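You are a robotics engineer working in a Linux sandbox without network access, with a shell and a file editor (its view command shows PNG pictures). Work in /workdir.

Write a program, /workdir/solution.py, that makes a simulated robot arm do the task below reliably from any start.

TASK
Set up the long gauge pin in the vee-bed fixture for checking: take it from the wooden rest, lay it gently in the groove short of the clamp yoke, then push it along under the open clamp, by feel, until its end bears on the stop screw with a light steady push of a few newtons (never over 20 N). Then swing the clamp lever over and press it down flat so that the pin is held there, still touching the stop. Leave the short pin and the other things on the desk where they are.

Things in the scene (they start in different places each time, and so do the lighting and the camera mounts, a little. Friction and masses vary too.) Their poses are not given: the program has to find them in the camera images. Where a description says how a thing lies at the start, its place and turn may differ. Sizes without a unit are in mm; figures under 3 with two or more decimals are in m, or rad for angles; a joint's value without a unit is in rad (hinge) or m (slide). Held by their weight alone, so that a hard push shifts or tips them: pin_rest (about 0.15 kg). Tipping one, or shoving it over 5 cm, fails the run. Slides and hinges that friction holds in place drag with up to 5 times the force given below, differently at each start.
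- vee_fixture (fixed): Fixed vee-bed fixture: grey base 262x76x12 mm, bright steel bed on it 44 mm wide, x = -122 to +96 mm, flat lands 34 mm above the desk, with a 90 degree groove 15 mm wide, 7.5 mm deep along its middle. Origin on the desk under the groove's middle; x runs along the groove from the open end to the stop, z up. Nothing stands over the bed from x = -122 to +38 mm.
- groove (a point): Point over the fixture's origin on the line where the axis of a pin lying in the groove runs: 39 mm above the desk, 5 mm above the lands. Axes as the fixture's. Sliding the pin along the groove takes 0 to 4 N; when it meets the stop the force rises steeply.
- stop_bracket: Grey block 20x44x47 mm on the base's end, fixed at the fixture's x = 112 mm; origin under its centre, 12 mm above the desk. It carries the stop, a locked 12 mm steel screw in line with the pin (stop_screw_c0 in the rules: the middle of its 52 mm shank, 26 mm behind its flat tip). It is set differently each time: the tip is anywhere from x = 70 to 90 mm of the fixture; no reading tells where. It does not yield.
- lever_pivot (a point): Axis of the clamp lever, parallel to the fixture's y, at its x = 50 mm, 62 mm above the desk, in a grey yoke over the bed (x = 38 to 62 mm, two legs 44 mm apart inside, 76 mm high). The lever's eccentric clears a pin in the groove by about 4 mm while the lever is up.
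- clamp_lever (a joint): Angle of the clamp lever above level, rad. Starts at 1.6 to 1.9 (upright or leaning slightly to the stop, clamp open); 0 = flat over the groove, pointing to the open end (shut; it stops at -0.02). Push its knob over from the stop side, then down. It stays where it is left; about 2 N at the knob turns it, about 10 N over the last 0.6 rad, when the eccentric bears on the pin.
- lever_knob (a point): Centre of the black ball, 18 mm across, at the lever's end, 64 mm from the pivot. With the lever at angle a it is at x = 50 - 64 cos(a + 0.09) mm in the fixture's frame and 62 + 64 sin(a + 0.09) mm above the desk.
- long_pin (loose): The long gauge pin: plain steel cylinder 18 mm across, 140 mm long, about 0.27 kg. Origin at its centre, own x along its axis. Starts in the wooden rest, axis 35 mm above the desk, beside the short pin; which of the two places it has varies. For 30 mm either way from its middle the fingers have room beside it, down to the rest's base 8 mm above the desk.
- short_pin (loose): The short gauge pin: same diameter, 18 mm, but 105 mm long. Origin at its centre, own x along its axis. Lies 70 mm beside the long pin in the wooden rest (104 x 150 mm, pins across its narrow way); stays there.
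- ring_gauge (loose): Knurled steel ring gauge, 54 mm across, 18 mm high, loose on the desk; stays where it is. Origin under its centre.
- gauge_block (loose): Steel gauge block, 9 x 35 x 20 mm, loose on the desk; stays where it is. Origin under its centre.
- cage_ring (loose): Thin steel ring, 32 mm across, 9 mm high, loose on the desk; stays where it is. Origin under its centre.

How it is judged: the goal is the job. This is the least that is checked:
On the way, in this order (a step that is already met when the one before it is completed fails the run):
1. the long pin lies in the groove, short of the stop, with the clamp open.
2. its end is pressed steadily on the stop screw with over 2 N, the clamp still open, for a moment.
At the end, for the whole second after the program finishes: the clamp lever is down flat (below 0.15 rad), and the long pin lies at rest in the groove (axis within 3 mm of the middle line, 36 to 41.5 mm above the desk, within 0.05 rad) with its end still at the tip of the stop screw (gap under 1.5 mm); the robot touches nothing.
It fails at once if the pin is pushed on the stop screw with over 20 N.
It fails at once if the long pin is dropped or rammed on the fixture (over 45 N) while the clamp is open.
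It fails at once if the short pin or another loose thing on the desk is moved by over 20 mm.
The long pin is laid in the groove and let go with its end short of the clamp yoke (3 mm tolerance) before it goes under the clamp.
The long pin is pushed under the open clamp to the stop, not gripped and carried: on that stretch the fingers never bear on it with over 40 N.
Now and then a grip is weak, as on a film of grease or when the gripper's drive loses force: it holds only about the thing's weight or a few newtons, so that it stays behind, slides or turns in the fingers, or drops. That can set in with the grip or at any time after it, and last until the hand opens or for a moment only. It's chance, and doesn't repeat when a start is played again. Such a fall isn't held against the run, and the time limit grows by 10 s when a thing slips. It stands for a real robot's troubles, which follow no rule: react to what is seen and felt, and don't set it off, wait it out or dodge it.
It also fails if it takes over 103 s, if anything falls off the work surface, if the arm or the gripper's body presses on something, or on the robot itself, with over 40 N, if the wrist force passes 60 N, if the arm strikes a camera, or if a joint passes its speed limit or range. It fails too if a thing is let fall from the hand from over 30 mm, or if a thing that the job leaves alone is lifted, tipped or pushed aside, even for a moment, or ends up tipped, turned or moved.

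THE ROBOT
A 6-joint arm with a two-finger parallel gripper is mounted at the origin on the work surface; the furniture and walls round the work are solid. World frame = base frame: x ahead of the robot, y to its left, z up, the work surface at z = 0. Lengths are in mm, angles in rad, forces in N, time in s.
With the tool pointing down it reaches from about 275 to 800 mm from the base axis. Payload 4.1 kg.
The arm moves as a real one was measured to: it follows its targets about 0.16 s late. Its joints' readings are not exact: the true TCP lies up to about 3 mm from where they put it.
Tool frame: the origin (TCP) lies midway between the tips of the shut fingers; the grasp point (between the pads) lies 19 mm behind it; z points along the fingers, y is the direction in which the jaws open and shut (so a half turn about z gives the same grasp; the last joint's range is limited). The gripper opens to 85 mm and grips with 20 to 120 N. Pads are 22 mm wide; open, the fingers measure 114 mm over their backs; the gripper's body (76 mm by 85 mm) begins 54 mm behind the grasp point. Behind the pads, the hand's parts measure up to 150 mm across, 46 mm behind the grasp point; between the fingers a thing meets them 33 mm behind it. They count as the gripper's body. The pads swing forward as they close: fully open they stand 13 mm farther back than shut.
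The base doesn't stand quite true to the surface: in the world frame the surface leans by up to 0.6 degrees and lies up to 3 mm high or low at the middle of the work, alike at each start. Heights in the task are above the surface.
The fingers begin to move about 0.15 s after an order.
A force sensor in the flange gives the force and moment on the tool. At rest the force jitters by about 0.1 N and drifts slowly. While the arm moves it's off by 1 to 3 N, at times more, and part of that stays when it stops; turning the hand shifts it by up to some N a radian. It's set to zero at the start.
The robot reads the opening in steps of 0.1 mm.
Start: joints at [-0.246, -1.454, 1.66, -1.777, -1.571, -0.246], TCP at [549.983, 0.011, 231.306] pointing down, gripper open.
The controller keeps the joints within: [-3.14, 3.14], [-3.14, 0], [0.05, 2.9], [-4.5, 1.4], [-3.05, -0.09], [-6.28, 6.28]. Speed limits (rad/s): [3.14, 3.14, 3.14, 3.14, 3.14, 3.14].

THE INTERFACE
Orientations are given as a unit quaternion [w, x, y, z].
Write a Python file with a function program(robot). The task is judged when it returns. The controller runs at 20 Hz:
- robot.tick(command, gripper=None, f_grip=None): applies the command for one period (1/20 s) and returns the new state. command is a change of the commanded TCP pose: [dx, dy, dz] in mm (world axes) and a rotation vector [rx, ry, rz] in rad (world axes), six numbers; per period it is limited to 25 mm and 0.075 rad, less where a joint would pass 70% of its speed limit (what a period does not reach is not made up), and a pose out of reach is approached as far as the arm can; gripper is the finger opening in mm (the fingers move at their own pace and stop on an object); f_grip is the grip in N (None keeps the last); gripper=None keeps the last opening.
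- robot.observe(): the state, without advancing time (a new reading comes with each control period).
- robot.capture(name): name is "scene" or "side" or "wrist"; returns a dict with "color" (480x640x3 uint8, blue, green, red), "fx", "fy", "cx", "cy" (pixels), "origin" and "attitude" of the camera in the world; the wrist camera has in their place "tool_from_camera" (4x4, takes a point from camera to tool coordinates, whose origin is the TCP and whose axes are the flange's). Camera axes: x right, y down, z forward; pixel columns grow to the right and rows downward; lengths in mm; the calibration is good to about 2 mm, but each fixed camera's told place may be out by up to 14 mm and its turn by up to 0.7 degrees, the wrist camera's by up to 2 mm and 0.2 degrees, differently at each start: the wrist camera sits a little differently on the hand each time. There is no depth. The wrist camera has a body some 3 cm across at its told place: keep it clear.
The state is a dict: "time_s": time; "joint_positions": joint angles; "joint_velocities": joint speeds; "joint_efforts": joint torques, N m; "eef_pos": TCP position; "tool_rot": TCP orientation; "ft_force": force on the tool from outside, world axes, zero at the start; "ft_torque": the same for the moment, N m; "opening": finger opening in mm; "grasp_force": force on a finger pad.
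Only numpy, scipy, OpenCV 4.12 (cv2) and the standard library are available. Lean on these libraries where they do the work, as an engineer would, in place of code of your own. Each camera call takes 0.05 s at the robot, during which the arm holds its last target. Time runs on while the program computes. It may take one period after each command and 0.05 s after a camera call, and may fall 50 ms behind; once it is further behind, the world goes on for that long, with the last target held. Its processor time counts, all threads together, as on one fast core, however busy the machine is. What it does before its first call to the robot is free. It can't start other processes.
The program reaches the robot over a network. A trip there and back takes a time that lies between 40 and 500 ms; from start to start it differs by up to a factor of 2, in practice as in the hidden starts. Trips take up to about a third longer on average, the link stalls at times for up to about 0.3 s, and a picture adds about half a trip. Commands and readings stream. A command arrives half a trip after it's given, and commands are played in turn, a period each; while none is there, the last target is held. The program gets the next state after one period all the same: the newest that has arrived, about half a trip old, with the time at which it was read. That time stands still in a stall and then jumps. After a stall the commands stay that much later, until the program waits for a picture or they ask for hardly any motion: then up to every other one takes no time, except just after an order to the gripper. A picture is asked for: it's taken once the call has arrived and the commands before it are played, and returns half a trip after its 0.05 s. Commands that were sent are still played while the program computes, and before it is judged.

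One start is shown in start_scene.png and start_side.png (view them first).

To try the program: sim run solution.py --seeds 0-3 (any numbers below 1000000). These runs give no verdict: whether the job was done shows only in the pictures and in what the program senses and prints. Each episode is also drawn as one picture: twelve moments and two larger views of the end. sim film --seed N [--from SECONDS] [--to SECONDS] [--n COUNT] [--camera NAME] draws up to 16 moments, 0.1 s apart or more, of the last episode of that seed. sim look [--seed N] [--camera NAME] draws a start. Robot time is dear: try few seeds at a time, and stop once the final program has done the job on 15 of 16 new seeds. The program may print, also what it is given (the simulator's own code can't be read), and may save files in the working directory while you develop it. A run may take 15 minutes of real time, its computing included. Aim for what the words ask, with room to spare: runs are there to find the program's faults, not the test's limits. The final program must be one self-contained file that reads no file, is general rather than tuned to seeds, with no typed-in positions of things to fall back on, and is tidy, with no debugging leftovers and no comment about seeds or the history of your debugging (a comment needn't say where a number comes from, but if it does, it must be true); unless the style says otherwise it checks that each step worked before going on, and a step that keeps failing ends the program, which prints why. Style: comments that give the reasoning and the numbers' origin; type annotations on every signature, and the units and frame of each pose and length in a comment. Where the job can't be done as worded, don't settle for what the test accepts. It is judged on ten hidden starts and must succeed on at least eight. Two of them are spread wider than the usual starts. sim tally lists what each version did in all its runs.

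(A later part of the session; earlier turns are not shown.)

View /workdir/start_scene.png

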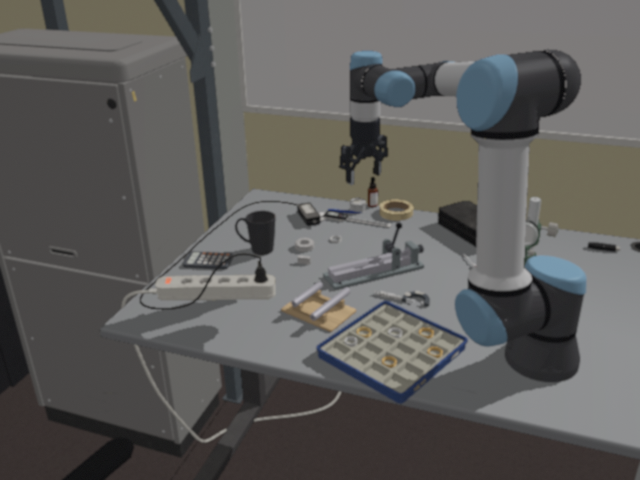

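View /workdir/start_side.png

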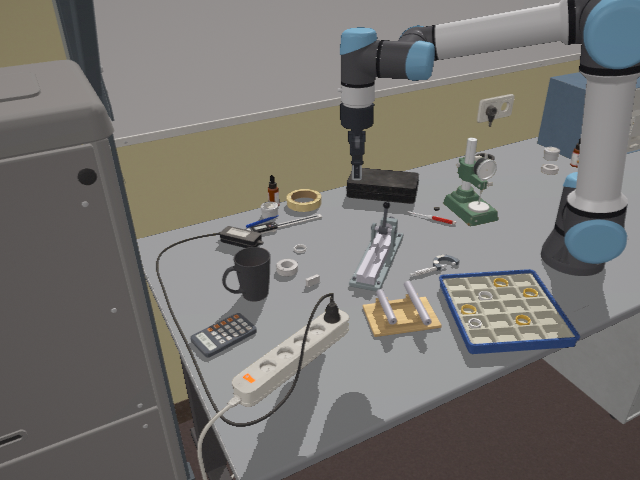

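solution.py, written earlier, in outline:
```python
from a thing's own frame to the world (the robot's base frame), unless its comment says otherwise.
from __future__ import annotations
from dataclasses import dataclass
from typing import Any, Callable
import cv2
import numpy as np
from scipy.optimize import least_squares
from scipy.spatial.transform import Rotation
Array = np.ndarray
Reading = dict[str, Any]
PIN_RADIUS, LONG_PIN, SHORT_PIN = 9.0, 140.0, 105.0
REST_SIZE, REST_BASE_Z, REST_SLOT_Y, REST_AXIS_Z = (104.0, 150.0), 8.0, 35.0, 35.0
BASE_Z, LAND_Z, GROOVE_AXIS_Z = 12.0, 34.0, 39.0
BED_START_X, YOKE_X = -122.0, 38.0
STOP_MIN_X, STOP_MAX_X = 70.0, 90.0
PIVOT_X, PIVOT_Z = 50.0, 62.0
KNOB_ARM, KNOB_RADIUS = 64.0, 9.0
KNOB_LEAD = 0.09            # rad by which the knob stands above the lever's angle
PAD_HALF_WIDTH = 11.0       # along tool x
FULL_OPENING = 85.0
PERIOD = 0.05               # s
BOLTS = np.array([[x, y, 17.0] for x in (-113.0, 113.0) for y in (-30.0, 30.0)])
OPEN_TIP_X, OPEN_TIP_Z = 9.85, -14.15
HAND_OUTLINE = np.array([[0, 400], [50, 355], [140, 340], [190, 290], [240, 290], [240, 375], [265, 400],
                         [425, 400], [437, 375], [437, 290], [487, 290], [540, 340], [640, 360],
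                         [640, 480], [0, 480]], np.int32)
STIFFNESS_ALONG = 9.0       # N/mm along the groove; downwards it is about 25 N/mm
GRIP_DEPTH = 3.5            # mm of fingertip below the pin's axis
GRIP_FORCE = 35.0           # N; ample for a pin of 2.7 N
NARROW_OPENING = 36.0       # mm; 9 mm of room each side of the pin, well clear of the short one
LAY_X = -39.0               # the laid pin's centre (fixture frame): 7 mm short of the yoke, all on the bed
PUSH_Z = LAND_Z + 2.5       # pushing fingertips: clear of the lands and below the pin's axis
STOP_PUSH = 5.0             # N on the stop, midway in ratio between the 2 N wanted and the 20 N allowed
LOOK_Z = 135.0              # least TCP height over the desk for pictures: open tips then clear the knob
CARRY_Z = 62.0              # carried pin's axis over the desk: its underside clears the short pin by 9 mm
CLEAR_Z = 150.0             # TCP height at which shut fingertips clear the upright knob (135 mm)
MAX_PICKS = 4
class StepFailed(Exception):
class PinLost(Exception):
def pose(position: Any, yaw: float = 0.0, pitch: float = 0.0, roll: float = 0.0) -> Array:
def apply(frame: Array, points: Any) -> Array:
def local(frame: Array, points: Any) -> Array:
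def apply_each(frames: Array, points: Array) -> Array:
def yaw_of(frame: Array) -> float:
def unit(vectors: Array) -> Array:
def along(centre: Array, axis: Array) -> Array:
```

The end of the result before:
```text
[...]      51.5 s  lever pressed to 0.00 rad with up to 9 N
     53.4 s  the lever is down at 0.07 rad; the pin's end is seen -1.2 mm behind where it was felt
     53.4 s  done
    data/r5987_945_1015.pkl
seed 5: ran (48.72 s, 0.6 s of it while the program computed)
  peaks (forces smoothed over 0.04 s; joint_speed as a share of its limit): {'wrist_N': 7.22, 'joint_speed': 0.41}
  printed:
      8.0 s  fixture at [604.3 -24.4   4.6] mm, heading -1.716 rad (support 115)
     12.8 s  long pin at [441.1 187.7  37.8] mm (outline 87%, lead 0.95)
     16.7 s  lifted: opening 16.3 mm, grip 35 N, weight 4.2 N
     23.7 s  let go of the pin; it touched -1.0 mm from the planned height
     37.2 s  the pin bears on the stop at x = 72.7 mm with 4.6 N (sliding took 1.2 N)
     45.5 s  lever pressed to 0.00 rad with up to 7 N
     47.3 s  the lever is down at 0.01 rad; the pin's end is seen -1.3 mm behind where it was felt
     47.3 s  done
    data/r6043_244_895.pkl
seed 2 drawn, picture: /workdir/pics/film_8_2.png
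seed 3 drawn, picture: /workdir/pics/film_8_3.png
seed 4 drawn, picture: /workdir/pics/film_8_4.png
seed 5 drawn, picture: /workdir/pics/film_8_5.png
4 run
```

View /workdir/pics/film_8_2.png

```bash
cd /workdir; cat > an2.py <<'E'
from solution import *
import pickle,glob,sys
def T(s):
    m=pose(s['eef_pos']); m[:3,:3]=Rotation.from_quat(s['tool_rot'],scalar_first=True).as_matrix(); return m
def view(d,i):
    c,s=d['shots'][i]; return View(c,T(s)@shifted(c['tool_from_camera'],np.median(d['ms'],0)))
def draw(im,v,pieces,col):
    for a,b in v.project(pieces): cv2.line(im,tuple((a*16).astype(int)),tuple((b*16).astype(int)),col,1,cv2.LINE_AA,4)
def trace(d,t0,t1,st=2):
    F=d['F']; z=None
    for c,g,s in [l for l in d['log'] if t0<=l[2]['time_s']<=t1][::st]:
        if z is None: z=s['ft_force']
        print('%6.2f'%s['time_s'],' '.join('%7.2f'%x for x in local(F,s['eef_pos'])),'|',' '.join('%5.1f'%x for x in (s['ft_force']-z)@F[:3,:3]),'| %.1f %.1f'%(s['opening'],s['grasp_force']))
if __name__=='__main__':
  ims=[]
  for f in ['r4555_962_1021','r4726_842_904','r5987_945_1015','r6043_244_895']:
    d=pickle.load(open(f'data/{f}.pkl','rb')); v=view(d,-1); im=d['shots'][-1][0]['color'].copy()
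    for a in (0,.1,.2): 
        p=v.project(apply(d['F'],knob_centre(a))); im[int(round(p[1])),int(round(p[0]))]=(0,0,255)
    ims.append(cv2.resize(im[20:340,130:510],None,fx=2.4,fy=2.4,interpolation=cv2.INTER_CUBIC))
  cv2.imwrite('m.png',np.vstack([np.hstack(ims[:2]),np.hstack(ims[2:])]))
  d=pickle.load(open('data/r4555_962_1021.pkl','rb')); trace(d,14.8,17.3,1); print(); trace(d,20,32,4); print(); trace(d,40,53,3)
E
python3 an2.py
```

View /workdir/m.png

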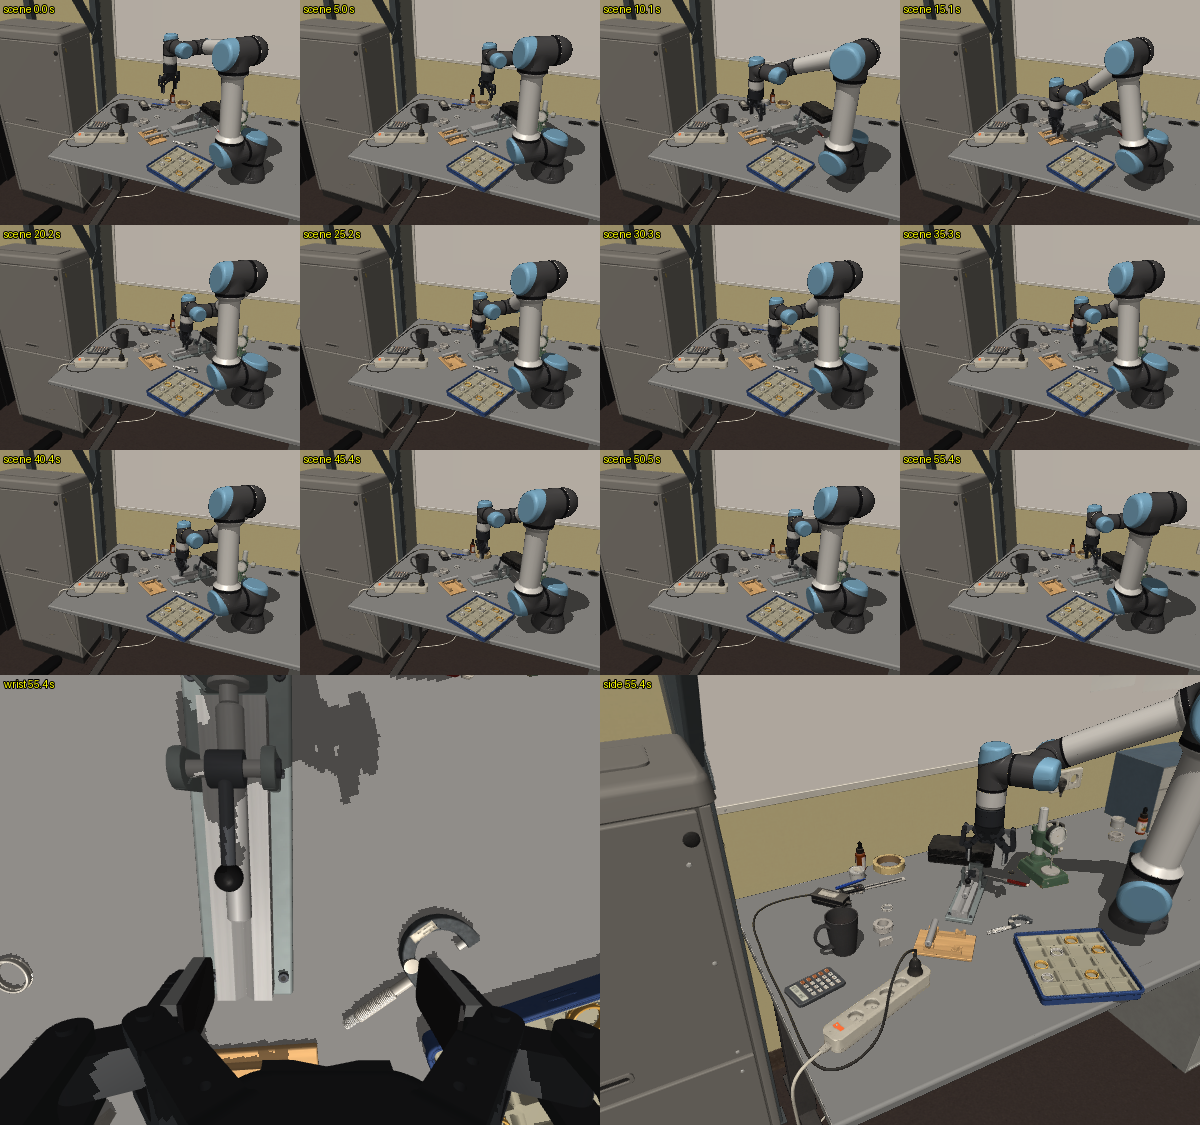

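```text
 14.83 -240.36  -24.62   43.00 |   0.0   0.0   0.0 | 36.1 0.0
 14.88 -240.35  -24.63   39.46 |  -0.3   0.3  -0.3 | 36.1 0.0
 14.93 -240.34  -24.66   36.96 |  -0.2  -0.2  -0.3 | 36.1 0.0
 14.98 -240.36  -24.61   34.42 |  -0.1  -0.1  -0.0 | 36.1 0.0
 15.03 -240.32  -24.67   32.89 |  -0.0   0.2   0.0 | 36.1 0.0
 15.09 -240.34  -24.66   31.97 |  -0.5  -0.5   0.1 | 36.1 0.0
 15.13 -240.34  -24.64   31.62 |  -0.2  -0.0   0.3 | 36.1 0.0
 15.18 -240.34  -24.61   31.38 |  -0.5  -0.0   0.1 | 36.1 0.0
 15.23 -240.34  -24.61   31.24 |  -0.2   0.1   0.3 | 36.1 0.0
 15.28 -240.35  -24.59   31.21 |  -0.3  -0.0   0.1 | 36.1 0.0
 15.33 -240.35  -24.57   31.15 |  -0.4  -0.2   0.4 | 36.1 0.0
 15.38 -240.35  -24.59   31.13 |  -0.5  -0.0   0.1 | 36.1 0.0
 15.43 -240.36  -24.59   31.12 |  -0.4   0.1   0.3 | 36.1 0.0
 15.48 -240.34  -24.57   31.11 |  -0.3   0.1   0.5 | 36.1 0.0
 15.53 -240.35  -24.57   31.10 |  -0.3  -0.1   0.4 | 36.1 0.0
 15.58 -240.34  -24.57   31.11 |  -0.4   0.1   0.3 | 36.1 0.0
 15.63 -240.36  -24.58   31.11 |  -0.6  -0.2   0.4 | 36.1 0.0
 15.68 -240.35  -24.58   31.12 |  -0.4   0.2   0.3 | 36.1 0.0
 15.72 -240.36  -24.56   31.13 |  -0.2   0.2   0.4 | 36.1 0.0
 15.78 -240.35  -24.56   31.12 |  -0.5   0.1   0.4 | 36.1 0.0
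 15.84 -240.35  -24.57   31.11 |  -0.2   0.1   0.4 | 35.5 0.0
 15.88 -240.35  -24.58   31.10 |  -0.4   0.3   0.1 | 30.1 0.0
 15.94 -240.35  -24.59   31.10 |  -0.4   0.0   0.4 | 21.4 0.0
 15.97 -240.37  -24.50   31.16 |  -0.5  -2.4   5.3 | 16.7 26.2
 16.04 -240.36  -24.46   31.25 |   0.1  -0.5   2.6 | 16.3 36.0
 16.08 -240.35  -24.49   31.24 |  -0.0  -0.5   2.7 | 16.3 36.0
 16.13 -240.36  -24.47   31.26 |   0.0  -0.2   2.5 | 16.3 36.0
 16.18 -240.38  -24.48   31.25 |   0.1  -0.2   2.5 | 16.3 36.0
 16.23 -240.37  -24.48   31.24 |   0.0  -0.5   2.8 | 16.3 36.0
 16.27 -240.37  -24.45   31.27 |  -0.0  -0.2   2.4 | 16.3 36.0
 16.32 -240.37  -24.48   31.25 |   0.0  -0.3   2.5 | 16.3 36.0
 16.38 -240.38  -24.47   31.25 |  -0.1  -0.5   2.7 | 16.3 36.0
 16.43 -240.36  -24.47   31.25 |   0.1  -0.1   2.5 | 16.3 36.0
 16.48 -240.36  -24.47   31.28 |  -0.3   0.5   1.1 | 16.3 35.9
 16.53 -240.32  -24.58   31.51 |  -0.4   0.8  -2.5 | 16.3 35.5
 16.58 -240.28  -24.78   32.09 |  -0.4   0.0  -3.2 | 16.3 35.4
 16.63 -240.27  -24.85   33.29 |  -0.5  -0.3  -3.2 | 16.3 35.4
 16.68 -240.29  -24.84   34.93 |  -0.0   0.0  -3.9 | 16.3 35.4
 16.73 -240.32  -24.82   36.69 |   0.2   0.4  -3.3 | 16.3 35.4
 16.77 -240.30  -24.79   38.02 |   0.2   0.2  -3.6 | 16.3 35.4
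 16.79 -240.31  -24.79   38.46 |   0.2   0.5  -3.5 | 16.3 35.4
 16.79 -240.31  -24.79   38.46 |   0.2   0.5  -3.5 | 16.3 35.4
 16.79 -240.31  -24.79   38.46 |   0.2   0.5  -3.5 | 16.3 35.4
 16.98 -240.31  -24.79   40.67 |  -0.1   0.3  -3.8 | 16.3 35.4
 17.02 -240.30  -24.84   40.75 |   0.1   0.4  -3.8 | 16.3 35.4
 17.09 -240.31  -24.81   40.84 |   0.1   0.4  -3.6 | 16.3 35.4
 17.13 -240.31  -24.83   40.86 |   0.1   0.5  -3.8 | 16.3 35.4
 17.19 -240.30  -24.82   40.89 |   0.1   0.4  -3.6 | 16.3 35.4
 17.23 -240.31  -24.85   40.86 |   0.0   0.4  -3.8 | 16.3 35.4
 17.29 -240.32  -24.85   40.89 |  -0.1   0.3  -3.9 | 16.3 35.4

 20.03  -39.03   -0.21   40.89 |   0.0   0.0   0.0 | 16.3 35.4
 20.23  -39.00   -0.16   40.83 |  -0.3   0.1  -0.4 | 16.3 35.4
 20.43  -39.00   -0.19   40.81 |   0.1  -0.0  -0.2 | 16.3 35.4
 20.64  -39.01   -0.18   40.50 |   0.1   0.0  -0.4 | 16.3 35.4
 20.82  -39.02   -0.19   39.95 |   0.0  -0.5  -0.1 | 16.3 35.4
 21.02  -39.03   -0.19   39.41 |  -0.3  -0.0  -0.3 | 16.3 35.4
 21.23  -39.02   -0.18   38.88 |  -0.3  -0.3  -0.3 | 16.3 35.4
 21.42  -39.02   -0.20   38.35 |  -0.4   0.1  -0.3 | 16.3 35.4
 21.63  -39.04   -0.20   37.76 |   0.0  -0.1  -0.3 | 16.3 35.4
 21.83  -39.02   -0.19   37.24 |   0.1   0.2  -0.4 | 16.3 35.4
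 22.02  -39.02   -0.19   36.72 |   0.5  -0.0  -0.0 | 16.3 35.4
 22.23  -39.01   -0.19   36.45 |   0.3   0.2  -0.1 | 16.3 35.4
 22.43  -39.01   -0.19   36.14 |   0.4   0.1  -0.1 | 16.3 35.4
 22.63  -39.03   -0.20   35.81 |   0.2  -0.1  -0.2 | 16.3 35.4
 22.83  -39.00   -0.09   35.55 |   0.3   0.3   0.6 | 16.3 35.5
 23.03  -38.99    0.05   35.32 |   0.3   1.5   1.9 | 16.3 35.6
 23.23  -38.97    0.20   35.17 |   0.2   1.9   3.1 | 16.3 35.7
 23.44  -38.97    0.29   35.05 |   0.3   0.0   6.9 | 16.3 36.1
 23.63  -38.98    0.25   35.12 |   0.5   2.4   2.1 | 16.3 35.7
 23.83  -38.97    0.15   35.07 |   0.2   0.0   3.1 | 18.8 0.0
 24.03  -38.98    0.01   35.03 |   0.1  -0.2   3.3 | 35.9 0.0
 24.23  -39.01   -0.04   35.09 |   0.3   0.1   3.2 | 36.1 0.0
 24.43  -39.00   -0.14   44.25 |   0.2  -0.1   1.9 | 36.1 0.0
 24.64  -39.00    0.03   59.36 |   0.5   0.1   3.0 | 36.1 0.0
 24.84  -39.72   -0.15   61.78 |   0.8  -0.4   2.2 | 33.5 0.0
 25.03  -57.14    0.04   61.57 |   1.0  -0.5   2.0 | 5.2 0.0
 25.23  -95.58    0.31   60.73 |  -0.0   0.5   2.7 | 0.0 0.0
 25.43 -119.68    0.08   60.11 |  -0.1  -0.5   2.7 | 0.0 0.0
 25.64 -124.59    0.04   53.98 |   0.1  -0.3   3.1 | 0.0 0.0
 25.82 -124.95   -0.04   50.00 |   0.3  -0.3   2.8 | 0.0 0.0
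 26.03 -124.98   -0.01   49.55 |   0.1   0.2   3.0 | 0.0 0.0
 26.23 -124.99    0.00   49.51 |   0.4   0.3   3.2 | 0.0 0.0
 26.43 -125.00    0.00   49.51 |   0.2  -0.1   3.0 | 0.0 0.0
 26.62 -124.99    0.02   49.04 |   0.5   0.2   3.1 | 0.0 0.0
 26.83 -125.00    0.01   48.36 |   0.6   0.2   3.1 | 0.0 0.0
 27.04 -124.99    0.00   47.70 |   0.6  -0.2   3.0 | 0.0 0.0
 27.24 -124.98    0.02   47.09 |   0.6  -0.2   2.7 | 0.0 0.0
 27.43 -124.99    0.00   46.45 |   0.6  -0.3   3.2 | 0.0 0.0
 27.63 -124.98    0.01   45.86 |   0.7  -0.2   2.8 | 0.0 0.0
 27.83 -124.99    0.04   44.96 |   0.7  -0.3   3.3 | 0.0 0.0
 28.04 -124.99    0.01   39.91 |   0.4   0.2   2.6 | 0.0 0.0
 28.23 -124.99   -0.03   36.91 |   0.0   0.0   3.0 | 0.0 0.0
 28.36 -124.97    0.00   36.60 |   0.1  -0.3   2.9 | 0.0 0.0
 28.63 -124.99    0.02   36.52 |  -0.0   0.1   2.9 | 0.0 0.0
 28.82 -124.98    0.02   36.53 |   0.2  -0.0   2.9 | 0.0 0.0
 29.04 -124.34    0.02   36.51 |   0.2  -0.1   3.1 | 0.0 0.0
 29.23 -122.38    0.02   36.52 |   0.3  -0.1   3.3 | 0.0 0.0
 29.43 -120.64    0.01   36.50 |  -0.8  -0.5   2.8 | 0.0 0.4
 29.63 -118.84    0.03   36.53 |  -0.8  -0.2   2.4 | 0.0 0.4
 29.83 -117.07    0.02   36.52 |  -0.7  -0.1   2.5 | 0.0 0.4
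 30.03 -115.22    0.01   36.53 |  -0.7  -0.1   2.3 | 0.0 0.4
 30.23 -113.44    0.02   36.50 |  -1.0  -0.1   2.3 | 0.0 0.4
 30.43 -111.62    0.03   36.51 |  -1.1   0.1   2.3 | 0.0 0.4
 30.62 -109.93    0.03   36.53 |  -0.8  -0.1   1.9 | 0.0 0.4
 30.63 -109.76    0.03   36.51 |  -0.7  -0.3   2.0 | 0.0 0.4
 31.02 -107.27    0.01   36.51 |  -0.5   0.3   2.0 | 0.0 0.4
 31.23 -106.49    0.03   36.52 |  -1.0   0.4   1.9 | 0.0 0.4
 31.43 -104.83    0.03   36.52 |  -1.0   0.5   2.2 | 0.0 0.4
 31.63 -103.42    0.01   36.50 |  -1.3   0.3   1.7 | 0.0 0.4
 31.83 -102.09    0.04   36.53 |  -1.1   0.6   1.9 | 0.0 0.4

 40.02  -67.30    0.03   36.53 |   0.0   0.0   0.0 | 0.0 0.4
 40.18  -66.76    0.04   36.53 |   0.7   0.1  -0.4 | 0.0 0.4
 40.33  -66.30    0.06   36.54 |   0.2   0.3  -0.4 | 0.0 0.4
 40.48  -65.83    0.02   36.52 |   0.3  -0.1  -0.2 | 0.0 0.4
 40.62  -65.41    0.01   36.51 |  -0.0   0.2  -0.2 | 0.0 0.4
 40.77  -65.05    0.04   36.52 |  -0.1  -0.1  -0.4 | 0.0 0.4
 40.93  -64.49    0.02   36.51 |  -0.3   0.2  -0.5 | 0.0 0.4
 41.08  -64.05    0.04   36.51 |  -0.1   0.4  -0.5 | 0.0 0.4
 41.23  -63.63    0.02   36.50 |  -0.1   0.2  -0.2 | 0.0 0.4
 41.38  -63.11    0.04   36.53 |  -0.2   0.2  -0.3 | 0.0 0.4
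 41.54  -62.78    0.05   36.53 |  -2.4   0.6  -0.1 | 0.0 1.5
 41.67  -62.68    0.00   36.51 |  -5.9   0.5   0.0 | 0.0 3.2
 41.83  -62.78    0.02   36.54 |  -5.0   0.6  -0.2 | 0.0 2.9
 41.98  -62.85    0.03   36.54 |  -2.3   0.1  -0.2 | 0.0 1.6
 42.12  -62.86    0.01   36.52 |  -2.0   0.2  -0.1 | 0.0 1.3
 42.27  -62.86    0.01   36.52 |  -1.8  -0.0  -0.3 | 0.0 1.3
 42.43  -62.86    0.01   36.52 |  -2.0   0.2   0.1 | 0.0 1.3
 42.58  -62.88    0.01   36.53 |  -1.8   0.4   0.0 | 0.0 1.3
 42.74  -62.76    0.01   36.52 |  -3.5   0.2  -0.2 | 0.0 2.0
 42.89  -62.74    0.02   36.53 |  -4.0   0.4  -0.2 | 0.0 2.3
 43.03  -62.73    0.01   36.52 |  -3.8   0.1  -0.3 | 0.0 2.3
 43.17  -62.74    0.03   36.53 |  -3.8   0.3  -0.1 | 0.0 2.3
 43.32  -62.74    0.03   36.53 |  -3.8   0.5   0.1 | 0.0 2.3
 43.48  -62.73    0.04   36.53 |  -3.8   0.3  -0.2 | 0.0 2.3
 43.63  -62.75    0.02   36.51 |  -3.9   0.4  -0.1 | 0.0 2.3
 43.78  -62.73    0.02   36.51 |  -4.0   0.5  -0.3 | 0.0 2.3
 43.80  -62.74    0.00   36.51 |  -4.0   0.2  -0.4 | 0.0 2.3
 44.09  -62.73    0.01   36.53 |  -3.9   0.7  -0.1 | 0.0 2.3
 44.23  -62.75    0.02   36.54 |  -4.0   0.3  -0.6 | 0.0 2.3
 44.38  -63.00    0.01   36.52 |   0.9  -0.3  -0.3 | 0.0 0.0
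 44.52  -65.26   -0.01   36.50 |   1.6  -0.2   0.2 | 0.0 0.0
 44.67  -67.60   -0.09   36.98 |   0.9  -0.5  -0.6 | 0.0 0.0
 44.83  -68.20   -0.28   48.23 |   1.1  -0.7  -1.6 | 0.0 0.0
 44.99  -68.24   -0.01   77.78 |   2.0  -0.4  -1.5 | 0.0 0.0
 45.13  -68.27    0.12  110.73 |   0.7  -0.1   0.5 | 0.0 0.0
 45.28  -68.30   -0.10  137.94 |   1.1  -0.6   1.0 | 0.0 0.0
 45.42  -67.76   -0.54  147.73 |   0.3  -0.1   0.2 | 0.0 0.0
 45.49  -65.19   -0.67  149.02 |  -0.1  -0.5  -0.5 | 0.0 0.0
 45.73  -30.49   -0.45  149.95 |   0.4  -0.1  -0.4 | 0.0 0.0
 45.88    1.76   -0.10  150.07 |   0.9  -0.8   0.0 | 0.0 0.0
 46.03   44.57    0.28  150.09 |   1.6  -0.4   0.3 | 0.0 0.0
 46.19   82.03    0.15  150.05 |   1.4  -0.4   0.6 | 0.0 0.0
 46.33   98.31   -0.11  149.72 |   1.5  -0.8  -0.1 | 0.0 0.0
 46.48  102.23   -0.05  143.43 |   1.1  -0.2   1.1 | 0.0 0.0
 46.63  102.82    0.01  129.23 |   1.9  -0.4  -0.1 | 0.0 0.0
 46.78  102.84   -0.11  116.97 |   1.3  -0.5  -0.1 | 0.0 0.0
 46.92  102.85   -0.06  113.37 |   1.3   0.2   0.5 | 0.0 0.0
 47.08  102.85    0.00  112.70 |   1.2   0.1   0.6 | 0.0 0.0
 47.24  102.87   -0.00  112.60 |   1.3  -0.4   0.7 | 0.0 0.0
 47.38  102.86    0.00  112.60 |   1.3  -0.0   0.7 | 0.0 0.0
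 47.53  102.41   -0.03  112.87 |   1.9  -0.0   0.0 | 0.0 0.0
 47.67   98.62   -0.01  115.56 |   1.5  -0.3   0.2 | 0.0 0.0
 47.84   90.88    0.03  120.14 |   1.6  -0.3   0.3 | 0.0 0.0
 47.98   84.11    0.00  123.24 |   3.6  -0.0  -1.7 | 0.0 0.9
 48.13   76.85   -0.02  125.61 |   3.9  -0.1  -1.3 | 0.0 0.9
 48.27   70.16    0.03  127.11 |   4.1  -0.4  -0.0 | 0.0 1.1
 48.43   61.41    0.02  127.87 |   3.7  -0.6  -0.1 | 0.0 1.0
 48.58   53.89    0.02  127.62 |   3.8  -0.4   0.5 | 0.0 0.9
 48.73   45.57    0.01  126.31 |   3.5  -1.4   0.7 | 0.0 1.0
 48.88   37.89    0.03  124.14 |   3.1  -1.7   1.4 | 0.0 1.2
 49.02   30.94    0.05  121.30 |   2.5  -1.8   2.8 | 0.0 1.4
 49.17   24.99    0.03  118.08 |   1.5  -1.9   3.7 | 0.0 1.4
 49.33   19.53    0.08  114.47 |   1.2  -1.9   3.9 | 0.0 1.4
 49.48   15.80    0.09  111.47 |   1.5  -1.8   3.6 | 0.0 1.4
 49.62   12.90    0.10  108.82 |   0.7  -2.0   5.4 | 0.0 1.7
 49.77   10.36    0.15  106.20 |   0.4  -2.0   5.3 | 0.0 1.8
 49.93    7.64    0.16  103.03 |   0.1  -1.9   5.7 | 0.0 2.1
 50.07    5.66    0.15  100.49 |   0.2  -1.8   6.2 | 0.0 2.2
 50.23    3.56    0.18   97.47 |  -0.5  -1.5   6.5 | 0.0 2.1
 50.38    1.72    0.19   94.46 |  -1.0  -2.1   6.6 | 0.0 2.2
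 50.52    0.25    0.19   91.77 |  -1.3  -1.7   6.2 | 0.0 2.2
 50.69   -0.94    0.23   88.68 |   2.2  -0.2   4.2 | 0.0 2.1
 50.82   -1.77    0.27   86.63 |   2.4  -0.3   4.0 | 0.0 2.0
 50.98   -2.76    0.26   84.22 |   1.9  -0.1   4.5 | 0.0 2.0
 51.13   -3.39    0.27   82.42 |   2.1  -0.1   4.3 | 0.0 2.0
 51.28   -3.90    0.26   80.85 |   1.9  -0.1   3.8 | 0.0 1.8
 51.43   -4.31    0.25   79.52 |   2.1   0.2   4.1 | 0.0 1.8
 51.59   -4.63    0.27   78.37 |   2.0   0.5   4.1 | 0.0 1.8
 51.74   -4.88    0.24   77.45 |   2.1   0.1   3.8 | 0.0 1.7
 51.88   -4.99    0.23   77.10 |   2.3  -0.1   3.3 | 0.0 1.4
 52.02   -5.01    0.24   77.01 |   2.2   0.2   2.6 | 0.0 1.2
 52.19   -5.00    0.23   76.99 |   2.0   0.6   2.5 | 0.0 1.1
 52.34   -5.01    0.22   76.99 |   2.1   0.6   2.6 | -0.0 1.0
 52.47   -5.17   -0.18   79.19 |   1.2  -0.6  -0.8 | 0.0 0.0
 52.63   -5.14   -0.13   97.15 |   1.1  -0.9  -0.4 | 0.0 0.0
 52.77   -5.11    0.04  117.82 |   1.1  -0.8  -0.0 | 0.0 0.0
 52.92   -5.18   -0.19  131.93 |   1.2   0.0   0.3 | 0.0 0.0
```

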